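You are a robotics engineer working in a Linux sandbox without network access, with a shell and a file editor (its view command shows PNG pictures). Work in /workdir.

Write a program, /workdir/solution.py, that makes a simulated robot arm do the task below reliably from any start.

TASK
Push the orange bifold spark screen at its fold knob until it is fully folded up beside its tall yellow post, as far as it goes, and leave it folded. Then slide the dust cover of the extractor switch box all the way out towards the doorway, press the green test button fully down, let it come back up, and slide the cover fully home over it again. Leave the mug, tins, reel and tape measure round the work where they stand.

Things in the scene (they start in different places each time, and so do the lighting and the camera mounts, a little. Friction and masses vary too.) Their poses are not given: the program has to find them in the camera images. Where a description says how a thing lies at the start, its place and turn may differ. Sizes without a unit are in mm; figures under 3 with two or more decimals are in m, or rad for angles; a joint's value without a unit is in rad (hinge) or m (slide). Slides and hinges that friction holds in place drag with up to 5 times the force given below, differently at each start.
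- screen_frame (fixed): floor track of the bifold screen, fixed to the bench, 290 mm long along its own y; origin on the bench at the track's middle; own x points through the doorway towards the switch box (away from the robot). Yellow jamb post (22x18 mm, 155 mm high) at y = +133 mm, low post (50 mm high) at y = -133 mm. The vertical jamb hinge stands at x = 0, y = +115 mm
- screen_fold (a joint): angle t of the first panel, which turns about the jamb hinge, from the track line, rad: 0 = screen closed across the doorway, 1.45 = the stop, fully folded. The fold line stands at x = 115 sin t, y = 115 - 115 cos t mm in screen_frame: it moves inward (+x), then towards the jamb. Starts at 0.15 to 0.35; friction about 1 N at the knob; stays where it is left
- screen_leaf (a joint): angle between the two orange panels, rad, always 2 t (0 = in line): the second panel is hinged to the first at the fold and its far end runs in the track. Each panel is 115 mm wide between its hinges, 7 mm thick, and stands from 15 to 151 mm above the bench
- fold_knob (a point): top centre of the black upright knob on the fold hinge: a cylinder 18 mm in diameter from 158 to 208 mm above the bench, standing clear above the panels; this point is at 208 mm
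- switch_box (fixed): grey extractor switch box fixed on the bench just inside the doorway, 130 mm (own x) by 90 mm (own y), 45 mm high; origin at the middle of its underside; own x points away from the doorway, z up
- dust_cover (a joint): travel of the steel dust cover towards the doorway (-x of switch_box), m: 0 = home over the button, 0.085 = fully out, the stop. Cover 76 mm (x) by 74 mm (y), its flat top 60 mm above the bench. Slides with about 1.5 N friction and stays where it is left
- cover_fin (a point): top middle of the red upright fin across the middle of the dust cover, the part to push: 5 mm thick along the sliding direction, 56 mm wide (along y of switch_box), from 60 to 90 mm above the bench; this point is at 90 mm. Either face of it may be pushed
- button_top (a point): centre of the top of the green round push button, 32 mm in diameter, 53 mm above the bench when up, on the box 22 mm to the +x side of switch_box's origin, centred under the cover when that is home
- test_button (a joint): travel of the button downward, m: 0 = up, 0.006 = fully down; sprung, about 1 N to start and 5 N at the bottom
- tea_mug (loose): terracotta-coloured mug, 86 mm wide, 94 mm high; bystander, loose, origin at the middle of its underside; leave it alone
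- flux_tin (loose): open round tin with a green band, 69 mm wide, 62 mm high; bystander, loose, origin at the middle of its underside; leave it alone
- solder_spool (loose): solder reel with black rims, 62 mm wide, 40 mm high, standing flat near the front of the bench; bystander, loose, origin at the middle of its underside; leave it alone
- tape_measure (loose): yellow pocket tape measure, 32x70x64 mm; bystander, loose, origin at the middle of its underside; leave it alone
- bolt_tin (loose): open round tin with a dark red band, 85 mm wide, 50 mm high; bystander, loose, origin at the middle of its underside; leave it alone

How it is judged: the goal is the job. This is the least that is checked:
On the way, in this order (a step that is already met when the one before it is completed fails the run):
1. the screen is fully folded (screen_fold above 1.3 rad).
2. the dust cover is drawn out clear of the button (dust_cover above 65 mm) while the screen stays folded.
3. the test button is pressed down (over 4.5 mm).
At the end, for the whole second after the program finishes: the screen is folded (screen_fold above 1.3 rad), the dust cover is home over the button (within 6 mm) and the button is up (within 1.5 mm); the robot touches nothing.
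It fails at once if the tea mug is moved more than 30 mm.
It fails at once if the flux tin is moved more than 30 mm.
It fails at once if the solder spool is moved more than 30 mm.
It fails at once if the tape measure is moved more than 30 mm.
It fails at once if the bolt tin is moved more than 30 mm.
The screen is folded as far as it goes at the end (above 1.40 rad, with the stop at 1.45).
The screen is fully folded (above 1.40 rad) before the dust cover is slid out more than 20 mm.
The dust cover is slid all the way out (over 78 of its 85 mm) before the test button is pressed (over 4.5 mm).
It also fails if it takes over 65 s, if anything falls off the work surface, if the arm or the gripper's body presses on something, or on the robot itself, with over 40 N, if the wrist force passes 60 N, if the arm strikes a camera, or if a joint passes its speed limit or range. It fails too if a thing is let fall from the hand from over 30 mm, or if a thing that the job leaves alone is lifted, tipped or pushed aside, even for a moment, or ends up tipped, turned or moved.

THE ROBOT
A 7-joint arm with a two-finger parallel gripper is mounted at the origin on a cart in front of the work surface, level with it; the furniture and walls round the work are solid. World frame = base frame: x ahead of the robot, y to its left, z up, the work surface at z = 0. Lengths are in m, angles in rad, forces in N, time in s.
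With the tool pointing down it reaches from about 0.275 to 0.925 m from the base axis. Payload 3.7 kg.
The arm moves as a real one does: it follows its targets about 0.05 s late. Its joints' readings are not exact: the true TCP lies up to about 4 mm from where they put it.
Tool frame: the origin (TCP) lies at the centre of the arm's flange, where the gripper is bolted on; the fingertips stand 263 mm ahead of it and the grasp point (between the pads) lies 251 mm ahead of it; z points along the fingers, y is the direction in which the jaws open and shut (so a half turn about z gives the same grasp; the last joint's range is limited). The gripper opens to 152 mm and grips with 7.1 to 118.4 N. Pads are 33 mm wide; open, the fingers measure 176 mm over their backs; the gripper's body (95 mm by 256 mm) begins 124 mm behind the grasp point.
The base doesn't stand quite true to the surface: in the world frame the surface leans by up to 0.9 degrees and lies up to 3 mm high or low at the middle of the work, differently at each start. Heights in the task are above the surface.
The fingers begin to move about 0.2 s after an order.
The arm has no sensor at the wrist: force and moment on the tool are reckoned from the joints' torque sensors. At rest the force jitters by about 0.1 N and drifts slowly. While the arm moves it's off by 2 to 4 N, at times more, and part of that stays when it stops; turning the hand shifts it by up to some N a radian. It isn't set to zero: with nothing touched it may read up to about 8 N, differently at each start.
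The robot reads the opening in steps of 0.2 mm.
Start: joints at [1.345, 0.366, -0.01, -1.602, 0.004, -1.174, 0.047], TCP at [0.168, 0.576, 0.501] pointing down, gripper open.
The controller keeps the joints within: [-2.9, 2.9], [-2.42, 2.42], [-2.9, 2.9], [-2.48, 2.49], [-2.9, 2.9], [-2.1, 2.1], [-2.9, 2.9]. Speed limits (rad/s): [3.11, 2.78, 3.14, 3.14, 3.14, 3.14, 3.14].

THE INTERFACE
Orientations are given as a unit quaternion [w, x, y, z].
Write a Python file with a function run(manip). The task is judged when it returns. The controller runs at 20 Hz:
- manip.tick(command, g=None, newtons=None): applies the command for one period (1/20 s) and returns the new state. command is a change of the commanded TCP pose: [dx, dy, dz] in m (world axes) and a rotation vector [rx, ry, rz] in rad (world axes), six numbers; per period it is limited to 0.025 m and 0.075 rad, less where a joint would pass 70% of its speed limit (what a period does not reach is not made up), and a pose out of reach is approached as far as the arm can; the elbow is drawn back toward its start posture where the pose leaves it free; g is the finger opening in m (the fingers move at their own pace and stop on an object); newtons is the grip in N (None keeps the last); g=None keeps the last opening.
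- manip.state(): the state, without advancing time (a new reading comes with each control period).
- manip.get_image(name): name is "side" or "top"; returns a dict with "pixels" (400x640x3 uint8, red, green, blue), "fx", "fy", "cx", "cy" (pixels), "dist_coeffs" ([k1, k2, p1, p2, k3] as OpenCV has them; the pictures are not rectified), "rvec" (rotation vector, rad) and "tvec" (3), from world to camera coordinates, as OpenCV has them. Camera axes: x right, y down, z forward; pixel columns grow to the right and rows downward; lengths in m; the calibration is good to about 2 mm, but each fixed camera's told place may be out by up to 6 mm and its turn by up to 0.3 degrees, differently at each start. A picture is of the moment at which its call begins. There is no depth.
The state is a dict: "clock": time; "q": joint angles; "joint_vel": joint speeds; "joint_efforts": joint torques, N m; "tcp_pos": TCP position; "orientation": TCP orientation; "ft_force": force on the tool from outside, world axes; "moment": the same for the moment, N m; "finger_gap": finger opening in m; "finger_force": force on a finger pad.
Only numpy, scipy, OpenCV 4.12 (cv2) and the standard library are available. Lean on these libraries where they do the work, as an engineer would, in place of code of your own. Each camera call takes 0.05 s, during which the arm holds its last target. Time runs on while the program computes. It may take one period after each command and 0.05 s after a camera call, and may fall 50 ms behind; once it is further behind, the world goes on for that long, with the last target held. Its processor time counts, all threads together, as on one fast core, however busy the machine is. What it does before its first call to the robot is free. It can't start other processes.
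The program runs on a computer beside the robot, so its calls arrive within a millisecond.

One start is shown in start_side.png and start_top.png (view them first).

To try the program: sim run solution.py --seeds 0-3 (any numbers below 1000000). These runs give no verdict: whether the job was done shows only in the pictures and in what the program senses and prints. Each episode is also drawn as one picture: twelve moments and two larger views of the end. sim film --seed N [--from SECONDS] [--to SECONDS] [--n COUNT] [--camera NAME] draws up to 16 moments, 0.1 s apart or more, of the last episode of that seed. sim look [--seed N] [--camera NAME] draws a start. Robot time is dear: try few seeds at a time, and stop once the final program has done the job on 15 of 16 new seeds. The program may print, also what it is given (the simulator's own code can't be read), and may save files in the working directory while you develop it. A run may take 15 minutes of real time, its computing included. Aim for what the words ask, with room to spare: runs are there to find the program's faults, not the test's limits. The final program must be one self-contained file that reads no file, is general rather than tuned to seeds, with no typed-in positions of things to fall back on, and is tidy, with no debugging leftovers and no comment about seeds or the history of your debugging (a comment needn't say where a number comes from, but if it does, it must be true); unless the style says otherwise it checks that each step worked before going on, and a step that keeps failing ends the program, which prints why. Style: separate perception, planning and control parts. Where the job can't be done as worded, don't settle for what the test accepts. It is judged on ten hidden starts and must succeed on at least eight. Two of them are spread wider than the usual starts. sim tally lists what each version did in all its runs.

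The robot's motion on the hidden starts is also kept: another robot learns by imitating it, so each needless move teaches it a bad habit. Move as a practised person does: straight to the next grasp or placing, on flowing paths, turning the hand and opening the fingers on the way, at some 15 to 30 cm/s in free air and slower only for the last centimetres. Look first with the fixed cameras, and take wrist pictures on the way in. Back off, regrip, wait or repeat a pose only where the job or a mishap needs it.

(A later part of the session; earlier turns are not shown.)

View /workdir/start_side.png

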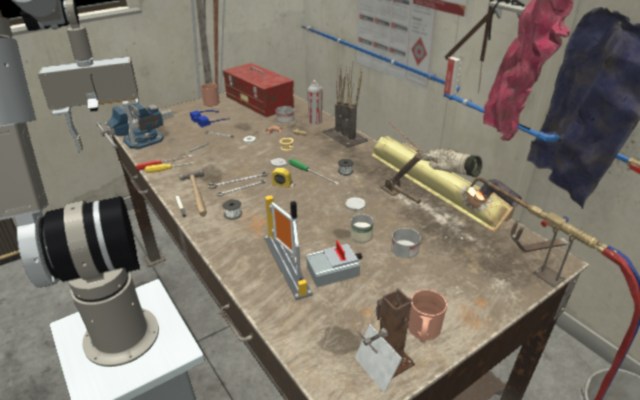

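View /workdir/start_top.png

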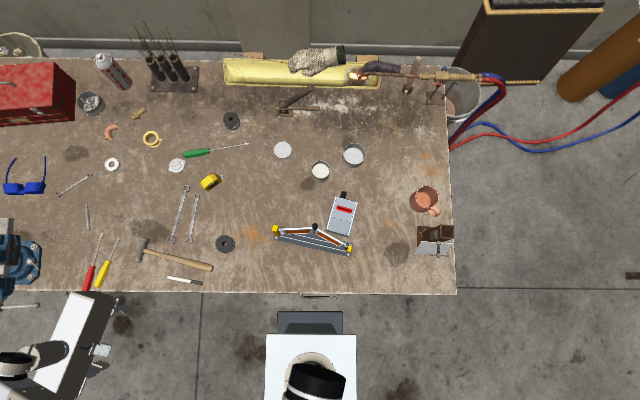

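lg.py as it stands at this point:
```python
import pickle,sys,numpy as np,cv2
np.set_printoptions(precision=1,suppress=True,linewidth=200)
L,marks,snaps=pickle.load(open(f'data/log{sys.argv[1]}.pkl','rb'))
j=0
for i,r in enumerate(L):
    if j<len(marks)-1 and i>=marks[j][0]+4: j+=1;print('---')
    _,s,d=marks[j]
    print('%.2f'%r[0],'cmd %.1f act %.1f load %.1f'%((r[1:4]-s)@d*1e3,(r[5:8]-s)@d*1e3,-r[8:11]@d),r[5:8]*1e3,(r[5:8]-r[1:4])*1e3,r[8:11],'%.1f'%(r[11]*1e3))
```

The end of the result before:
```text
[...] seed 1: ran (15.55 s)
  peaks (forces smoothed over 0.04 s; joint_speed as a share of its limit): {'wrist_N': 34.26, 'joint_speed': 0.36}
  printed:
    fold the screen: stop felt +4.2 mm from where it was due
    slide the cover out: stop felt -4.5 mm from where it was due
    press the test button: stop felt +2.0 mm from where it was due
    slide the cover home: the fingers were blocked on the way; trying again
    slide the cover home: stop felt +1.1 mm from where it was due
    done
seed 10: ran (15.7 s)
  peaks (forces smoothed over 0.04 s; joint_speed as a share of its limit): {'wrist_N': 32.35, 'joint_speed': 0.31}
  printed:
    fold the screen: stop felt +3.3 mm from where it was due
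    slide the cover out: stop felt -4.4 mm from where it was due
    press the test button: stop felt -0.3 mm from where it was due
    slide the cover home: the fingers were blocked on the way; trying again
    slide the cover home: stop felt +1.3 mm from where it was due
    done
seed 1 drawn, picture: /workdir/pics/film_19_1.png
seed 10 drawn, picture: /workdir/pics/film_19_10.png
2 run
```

```bash
cd /workdir; cat > lg.py <<'E'
import pickle,sys,numpy as np,cv2
np.set_printoptions(precision=1,suppress=True,linewidth=200)
L,marks,snaps,_,_=pickle.load(open(f'data/log{sys.argv[1]}.pkl','rb'))
j=0
for i,r in enumerate(L):
    if j<len(marks)-1 and i>=marks[j][0]: j+=1;print('---')
    _,s,d,_=marks[j]
    if float(sys.argv[2])<=r[0]<=float(sys.argv[3]):print('%.2f'%r[0],'cmd %.1f act %.1f load %.1f'%((r[1:4]-s)@d*1e3,(r[5:8]-s)@d*1e3,-r[8:11]@d),r[5:8]*1e3,(r[5:8]-r[1:4])*1e3,r[8:11],(r[5:7]-r[-3:-1])*1e3)
E
python3 lg.py 1 7 11.2; python3 lg.py 1 13 16
```

```text
---
7.00 cmd -39.2 act -47.7 load 4.9 [690.1  75.8  72.1] [ 5.7  7.  -3.9] [ 2.4  5.6 -3.3] [-1.1  0.3]
7.05 cmd -33.2 act -41.8 load 4.6 [685.   72.7  72.1] [ 5.7  7.  -3.9] [ 2.3  5.1 -3.9] [-1.1  0.3]
7.10 cmd -27.2 act -35.8 load 3.5 [679.9  69.6  72.2] [ 5.8  7.  -3.8] [ 1.2  4.8 -3.4] [-1.1  0.3]
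7.15 cmd -21.4 act -29.8 load 3.3 [674.9  66.4  72.3] [ 5.7  6.9 -3.7] [ 0.9  4.9 -3.3] [-1.1  0.3]
7.20 cmd -16.1 act -23.9 load 2.9 [669.8  63.3  72.4] [ 5.2  6.5 -3.6] [ 0.3  5.1 -4.7] [-1.1  0.3]
7.25 cmd -11.9 act -18.0 load 1.8 [664.9  60.2  72.6] [ 3.8  5.6 -3.4] [-1.2  5.5 -5.2] [-1.2  0.2]
7.30 cmd -9.1 act -13.1 load 1.1 [660.7  57.5  73.2] [ 2.   4.3 -2.8] [-2.2  5.6 -5. ] [-1.2  0.1]
7.35 cmd -7.3 act -9.7 load 0.9 [658.   55.4  74.1] [ 0.9  3.2 -1.9] [-2.5  5.8 -3.9] [-1.  0.]
7.40 cmd -5.9 act -7.8 load 1.5 [656.6  54.   75. ] [ 0.6  2.5 -1. ] [-2.   6.3 -3.2] [-0.7  0. ]
7.45 cmd -4.7 act -6.6 load 1.7 [655.8  53.1  75.6] [ 0.9  2.2 -0.4] [-2.3  7.  -3.1] [-0.4  0. ]
7.50 cmd -3.4 act -5.6 load 2.0 [655.1  52.3  75.9] [ 1.2  2.1 -0.1] [-2.4  7.8 -2.6] [-0.2  0. ]
7.55 cmd -2.2 act -4.6 load 6.3 [654.3  51.7  76. ] [ 1.5  2.2 -0. ] [ 0.9 10.6 -4.4] [-0.   0.1]
7.60 cmd -0.9 act -4.6 load 7.9 [654.3  51.7  76. ] [2.5 2.8 0. ] [ 2.4 11.2 -6.6] [0.6 0.4]
7.65 cmd 0.3 act -4.5 load 10.7 [654.2  51.7  76.1] [3.5 3.5 0.1] [ 5.1 12.2 -8.1] [1.2 0.6]
7.70 cmd 1.6 act -4.5 load 13.6 [654.2  51.7  76.1] [4.6 4.1 0.1] [ 7.7 13.4 -9.8] [1.7 0.8]
---
7.80 cmd -29.1 act -29.2 load -12.2 [654.2  51.8  76.2] [-0.2 -0.1  0.1] [  7.7  10.4 -12.2] [2.3 0.9]
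7.85 cmd -29.1 act -29.8 load -2.0 [654.4  51.8  76.8] [-0.9 -0.6  0.7] [-1.5  4.3 -2. ] [2.  0.3]
7.90 cmd -29.1 act -30.4 load -1.3 [654.4  51.9  77.4] [-2.9 -1.5  1.3] [-3.6  3.2 -1.3] [ 1.4 -0.1]
7.95 cmd -29.1 act -31.5 load 0.3 [655.   52.3  78.5] [-5.5 -3.   2.4] [-6.3  1.7  0.3] [ 0.9 -0.3]
8.00 cmd -29.1 act -33.0 load 1.2 [658.3  53.5  80. ] [-6.7 -4.4  3.9] [-5.8  1.4  1.2] [ 1.  -0.4]
8.05 cmd -29.1 act -33.9 load 1.5 [663.9  56.   80.9] [-7.  -5.3  4.8] [-5.9  1.5  1.5] [ 1.4 -0.3]
8.10 cmd -29.0 act -34.0 load 1.5 [670.7  59.5  81. ] [-7.3 -5.9  5. ] [-5.1  2.   1.5] [ 1.6 -0.3]
8.15 cmd -29.0 act -33.6 load 1.3 [678.2  63.8  80.6] [-7.7 -6.2  4.5] [-4.6  3.2  1.3] [ 1.6 -0.3]
8.20 cmd -29.0 act -32.9 load 0.8 [686.   68.4  79.9] [-7.5 -6.1  3.9] [-4.   3.3  0.8] [ 1.4 -0.3]
8.25 cmd -28.9 act -32.3 load 0.4 [693.7  72.9  79.3] [-6.3 -5.4  3.4] [-4.1  4.1  0.4] [ 1.3 -0.2]
8.30 cmd -28.3 act -31.5 load 1.0 [700.5  77.1  78.5] [-4.7 -4.4  3.2] [-3.6  3.1  1. ] [ 1.3 -0.2]
8.35 cmd -26.9 act -30.5 load 0.9 [706.   80.7  77.5] [-3.2 -3.2  3.6] [-3.6  2.8  0.9] [ 1.3 -0.2]
8.40 cmd -24.3 act -28.9 load 1.5 [710.   83.6  75.9] [-1.9 -2.   4.6] [-3.7  3.3  1.5] [ 1.2 -0.2]
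8.45 cmd -20.6 act -26.3 load 1.2 [712.7  85.7  73.3] [-1.  -1.   5.7] [-2.9  3.9  1.2] [ 1.  -0.1]
8.50 cmd -16.3 act -22.7 load 1.8 [713.1  86.7  69.7] [-1.5 -0.6  6.3] [-3.2  3.6  1.8] [ 0.1 -0.3]
8.55 cmd -12.3 act -18.3 load 0.2 [712.6  87.   65.3] [-2.3 -0.4  5.9] [-6.   3.3  0.2] [-1.  -0.4]
8.60 cmd -9.6 act -14.6 load -0.4 [714.4  87.3  61.6] [-0.6 -0.2  5. ] [-4.9  3.4 -0.4] [-0.6 -0.4]
8.65 cmd -8.0 act -11.9 load -0.4 [716.4  87.4  58.9] [ 1.4 -0.   4. ] [-4.6  3.2 -0.4] [ 0.2 -0.3]
8.70 cmd -7.0 act -10.5 load -0.0 [717.8  87.5  57.5] [2.8 0.  3.5] [-4.9  3.  -0. ] [ 0.8 -0.3]
8.75 cmd -6.3 act -9.8 load 0.8 [718.5  87.4  56.8] [3.5 0.  3.5] [-4.5  3.3  0.8] [ 1.2 -0.2]
8.80 cmd -5.5 act -9.0 load 0.9 [718.3  87.4  56. ] [ 3.3 -0.1  3.5] [-4.8  3.4  0.9] [ 1.2 -0.2]
8.85 cmd -4.8 act -8.1 load 1.0 [717.7  87.3  55.1] [ 2.7 -0.2  3.3] [-4.9  3.3  1. ] [ 1.  -0.2]
8.90 cmd -4.0 act -7.2 load 1.1 [717.1  87.2  54.2] [ 2.2 -0.2  3.2] [-5.1  3.2  1.1] [ 0.9 -0.3]
8.95 cmd -3.3 act -6.4 load 0.7 [716.8  87.2  53.4] [ 1.8 -0.2  3.1] [-5.1  3.3  0.7] [ 0.8 -0.2]
9.00 cmd -2.5 act -5.7 load 1.0 [716.5  87.3  52.7] [ 1.6 -0.2  3.2] [-5.1  3.4  1. ] [ 0.8 -0.2]
9.05 cmd -1.8 act -4.7 load 0.8 [716.3  87.3  51.7] [ 1.4 -0.2  2.9] [-4.7  3.3  0.8] [ 0.8 -0.2]
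9.10 cmd -1.0 act -3.6 load 1.8 [716.3  87.3  50.6] [ 1.3 -0.2  2.6] [-4.   3.   1.8] [ 0.7 -0.3]
9.15 cmd -0.3 act -2.5 load 2.9 [716.2  87.3  49.5] [ 1.3 -0.2  2.2] [-3.5  2.9  2.9] [ 0.7 -0.3]
9.20 cmd 0.5 act -1.6 load 3.6 [716.2  87.3  48.6] [ 1.2 -0.2  2. ] [-3.2  3.   3.6] [ 0.6 -0.3]
9.25 cmd 1.2 act -0.7 load 4.2 [716.2  87.3  47.7] [ 1.2 -0.2  1.9] [-3.   3.2  4.2] [ 0.6 -0.3]
9.30 cmd 2.0 act 0.1 load 4.6 [716.2  87.3  46.9] [ 1.2 -0.2  1.9] [-2.9  3.6  4.6] [ 0.6 -0.3]
9.35 cmd 2.7 act 0.8 load 5.3 [716.2  87.3  46.2] [ 1.2 -0.2  1.9] [-2.8  3.6  5.3] [ 0.6 -0.3]
9.40 cmd 3.5 act 1.6 load 5.6 [716.2  87.3  45.4] [ 1.2 -0.2  1.9] [-2.7  3.6  5.6] [ 0.6 -0.3]
9.45 cmd 4.2 act 2.0 load 17.8 [716.2  87.3  45. ] [ 1.2 -0.2  2.2] [-4.4  4.2 17.8] [ 0.6 -0.3]
---
9.50 cmd 15.4 act 15.4 load 3.5 [716.2  87.2  44.9] [ 0.  -0.  -0.4] [-7.   4.8 21.5] [ 0.5 -0.3]
9.55 cmd 15.4 act 15.4 load 5.0 [716.2  87.2  44.8] [ 0.1 -0.  -1.6] [-9.1  5.3 24.6] [ 0.4 -0.3]
9.60 cmd 15.3 act 15.4 load 1.5 [716.2  87.2  44.7] [ 0.1 -0.  -3.9] [-5.4  5.9 25.6] [ 0.3 -0.3]
9.65 cmd 15.1 act 15.3 load -3.4 [716.1  87.2  44.7] [ 0.3  0.1 -7.5] [-0.1  6.6 25.2] [ 0.1 -0.4]
---
9.75 cmd 15.1 act 15.3 load -4.3 [716.1  87.2  45.1] [0.2 0.1 0.4] [ 1.6  5.5 12.6] [ 0.1 -0.4]
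9.80 cmd 14.1 act 15.4 load 0.7 [716.2  87.2  44.9] [ 1.1  0.6 -0.1] [-4.2  5.6 19.6] [ 0.1 -0.3]
9.85 cmd 12.2 act 15.3 load -2.5 [716.1  87.2  44.6] [ 2.7  1.6 -1.4] [-2.   8.1 28.4] [ 0.2 -0.2]
9.90 cmd 9.7 act 15.3 load -7.4 [716.   87.2  44.3] [ 4.7  2.9 -4.1] [ 1.8 11.4 38.2] [ 0.4 -0.1]
9.95 cmd 7.2 act 15.1 load -15.8 [715.9  87.1  45.2] [ 6.8  4.1 -7.5] [11.3 11.7 12.7] [1.2 0.2]
10.00 cmd 5.1 act 11.5 load -3.1 [712.7  85.4  46.8] [  5.4   3.5 -12. ] [0.4 5.4 1.7] [0.6 0.1]
10.05 cmd 3.3 act 6.9 load 1.0 [708.6  83.2  50.7] [  2.8   2.2 -16. ] [-3.2  3.3 -1.3] [-0.6 -0.3]
10.10 cmd 2.1 act 2.3 load 3.0 [704.6  81.   57.5] [ -0.2   0.7 -18.2] [-5.1  2.7 -2.2] [-2.1 -0.7]
10.15 cmd 1.2 act -1.3 load 1.6 [701.5  79.2  66.6] [ -2.6  -0.7 -18.2] [-3.3  2.3 -0.3] [-2.9 -0.9]
10.20 cmd 0.7 act -4.5 load 2.6 [698.4  78.1  76.4] [ -5.2  -1.5 -16.6] [-4.5  2.4 -1. ] [-3.4 -1. ]
10.25 cmd 0.5 act -5.4 load 3.0 [697.6  77.8  86.6] [ -5.8  -1.7 -13.1] [-5.   2.4 -0.2] [-3.1 -0.9]
10.30 cmd 0.4 act -4.1 load 1.8 [698.9  78.   96.1] [-4.4 -1.4 -8.8] [-3.8  2.8  0.8] [-2.  -0.7]
10.35 cmd 0.4 act -2.4 load 1.8 [700.7  78.4 103.6] [-2.6 -1.  -5. ] [-3.6  2.6  1.9] [-0.8 -0.6]
10.40 cmd 0.3 act -1.1 load 1.5 [702.   78.7 108.7] [-1.3 -0.7 -2.1] [-3.4  2.7  1.9] [-0.1 -0.4]
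10.45 cmd 0.3 act -0.5 load 1.3 [702.6  79.  111.5] [-0.7 -0.4 -0.2] [-3.4  3.1  1.8] [ 0.2 -0.3]
10.50 cmd 0.3 act -0.2 load 1.1 [702.8  79.1 112.5] [-0.5 -0.3  0.5] [-3.3  3.3  1.4] [ 0.1 -0.3]
10.55 cmd -0.5 act -0.3 load 1.6 [702.7  79.1 112.4] [ 0.1  0.2 -0.1] [-3.9  3.4 -0.1] [-0.  -0.3]
10.60 cmd -1.4 act -0.3 load 1.1 [702.8  79.  112.4] [ 1.   0.5 -0.4] [-3.4  3.4 -0.9] [-0.  -0.3]
10.65 cmd -3.5 act -0.2 load 1.2 [703.1  78.8 113.2] [ 3.2  1.2 -0.4] [-3.5  3.5 -1. ] [ 0.3 -0.2]
10.70 cmd -7.1 act -0.6 load -0.8 [702.9  78.1 114.9] [6.2 2.1 0.1] [-1.4  3.9  0.5] [ 0.7 -0.2]
10.75 cmd -12.1 act -4.2 load -1.0 [699.5  76.8 116.2] [ 7.3  3.1 -0.1] [-1.   3.4  0.4] [ 0.4 -0.2]
10.80 cmd -18.6 act -10.2 load -0.1 [693.7  74.9 117.4] [ 7.4  4.1 -0.6] [-1.7  3.1  0.3] [-0.4 -0.3]
10.85 cmd -26.6 act -16.8 load -0.6 [687.3  72.8 118.8] [ 8.1  5.6 -0.9] [-1.7  3.9  0. ] [-0.5 -0.3]
10.90 cmd -36.2 act -24.3 load -1.3 [680.   70.2 120.5] [ 9.4  7.4 -0.6] [-1.3  4.8  0.2] [-0.5 -0.3]
10.95 cmd -47.3 act -33.5 load -0.7 [671.7  66.3 122.3] [11.1  8.4  0.3] [-2.1  4.7 -0.1] [-0.3 -0.5]
11.00 cmd -59.0 act -44.4 load -0.4 [662.3  60.8 123.6] [12.1  8.2  1.6] [-2.1  4.2  0.2] [-0.  -0.9]
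11.05 cmd -70.2 act -56.2 load 0.4 [652.   54.8 124.3] [11.9  7.3  3. ] [-2.7  3.7  0.5] [ 0.2 -1.4]
11.10 cmd -80.1 act -67.8 load 1.8 [641.8  49.4 124.3] [10.6  6.3  4.4] [-4.3  3.6 -0.2] [ 0.2 -1.4]
11.15 cmd -88.4 act -78.2 load 2.4 [632.7  44.5 123.6] [8.9 5.1 5.4] [-4.3  2.3 -0.4] [ 0.3 -1.4]
11.20 cmd -95.1 act -86.8 load 2.9 [625.   40.4 122.4] [7.3 4.1 5.8] [-4.8  2.2  0.5] [ 0.4 -1.5]
---
---
---
---
13.00 cmd -3.6 act -5.3 load 6.7 [694.6  83.   74.2] [-0.8 -1.9  0.2] [-6.8 -1.6 -2.6] [ 0.  -0.3]
13.05 cmd -2.3 act -4.1 load 6.7 [695.4  83.8  74.5] [-1.1 -1.7  0.5] [-7.1 -1.2 -2.6] [ 0.  -0.2]
13.10 cmd -1.1 act -2.8 load 6.7 [696.4  84.7  74.8] [-1.1 -1.4  0.8] [-7.2 -1.  -2.9] [ 0.1 -0.2]
13.15 cmd 0.2 act -1.4 load 6.8 [697.5  85.6  74.9] [-1.  -1.2  0.9] [-7.2 -1.3 -2.7] [ 0.1 -0.2]
13.20 cmd 1.4 act 0.0 load 7.1 [698.7  86.4  75. ] [-0.9 -1.1  1. ] [-7.4 -1.4 -2.6] [ 0.2 -0.2]
13.25 cmd 2.7 act 1.0 load 11.4 [699.6  86.9  74.9] [-1.1 -1.2  0.9] [-11.1  -3.7  -0. ] [ 0.  -0.4]
13.30 cmd 3.9 act 1.1 load 13.2 [699.6  86.9  74.9] [-2.2 -1.9  0.9] [-13.1  -3.9   5.1] [-0.6 -0.7]
13.35 cmd 5.2 act 1.1 load 16.0 [699.6  86.9  74.9] [-3.2 -2.5  0.9] [-15.6  -5.1   6.7] [-1.2 -0.9]
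13.40 cmd 6.4 act 1.1 load 19.0 [699.6  86.9  74.9] [-4.3 -3.1  0.9] [-18.4  -6.3   9.1] [-1.8 -1.1]
13.50 cmd 0.9 act 1.1 load 20.2 [699.6  86.9  74.9] [ 0.2  0.1 -0. ] [-19.6  -6.6  13.8] [-2.4 -1.4]
13.55 cmd -0.1 act 1.0 load 9.3 [699.4  87.   74.5] [ 0.8  0.7 -0.6] [-9.2 -2.7  7.2] [-2.3 -1.3]
13.60 cmd -2.2 act 0.9 load 6.7 [699.3  87.1  74. ] [ 2.5  1.9 -1.7] [-7.3 -0.9  5.4] [-1.9 -1.2]
13.65 cmd -5.0 act 0.8 load 0.7 [699.   87.3  73.7] [ 4.6  3.5 -3.8] [-3.   3.6 -0.1] [-1.4 -1.1]
13.70 cmd -7.9 act -0.9 load 0.6 [697.2  87.   74.4] [ 5.3  4.7 -6.5] [-2.8  3.3 -1.4] [-1.1 -1. ]
13.75 cmd -10.4 act -3.6 load 1.8 [694.3  86.5  77. ] [ 4.5  5.6 -9.1] [-4.7  4.2 -2.5] [-1.1 -1. ]
13.80 cmd -12.1 act -4.9 load 0.7 [693.   86.2  82.4] [  4.7   6.2 -10.1] [-2.8  3.3 -3.1] [ 0.  -0.9]
13.85 cmd -13.1 act -6.5 load 1.0 [691.5  85.7  90. ] [ 4.   6.2 -8.8] [-4.1  4.8 -1.4] [ 0.6 -0.8]
13.90 cmd -13.6 act -8.7 load 1.4 [689.5  84.5  97.9] [ 2.5  5.3 -6.4] [-4.5  4.7 -0.5] [ 0.8 -0.9]
13.95 cmd -13.8 act -11.3 load 2.0 [687.4  83.1 104.3] [ 0.5  3.9 -3.8] [-4.7  3.9  0.3] [ 0.6 -0.9]
14.00 cmd -13.9 act -13.5 load 1.8 [685.7  81.6 108.7] [-1.1  2.5 -1.8] [-4.4  3.7  0.9] [ 0.2 -1. ]
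14.05 cmd -13.9 act -15.1 load 2.8 [684.5  80.5 111.1] [-2.3  1.4 -0.6] [-5.2  3.2  0.3] [-0.2 -1. ]
14.10 cmd -13.9 act -15.5 load 1.8 [684.4  80.  112.1] [-2.4  0.9  0.1] [-4.6  4.1  0.2] [-0.3 -0.8]
14.15 cmd -13.9 act -15.4 load 1.4 [684.9  79.4 112.5] [-1.9  0.2  0.5] [-4.1  4.  -0.4] [-0.2 -0.7]
```

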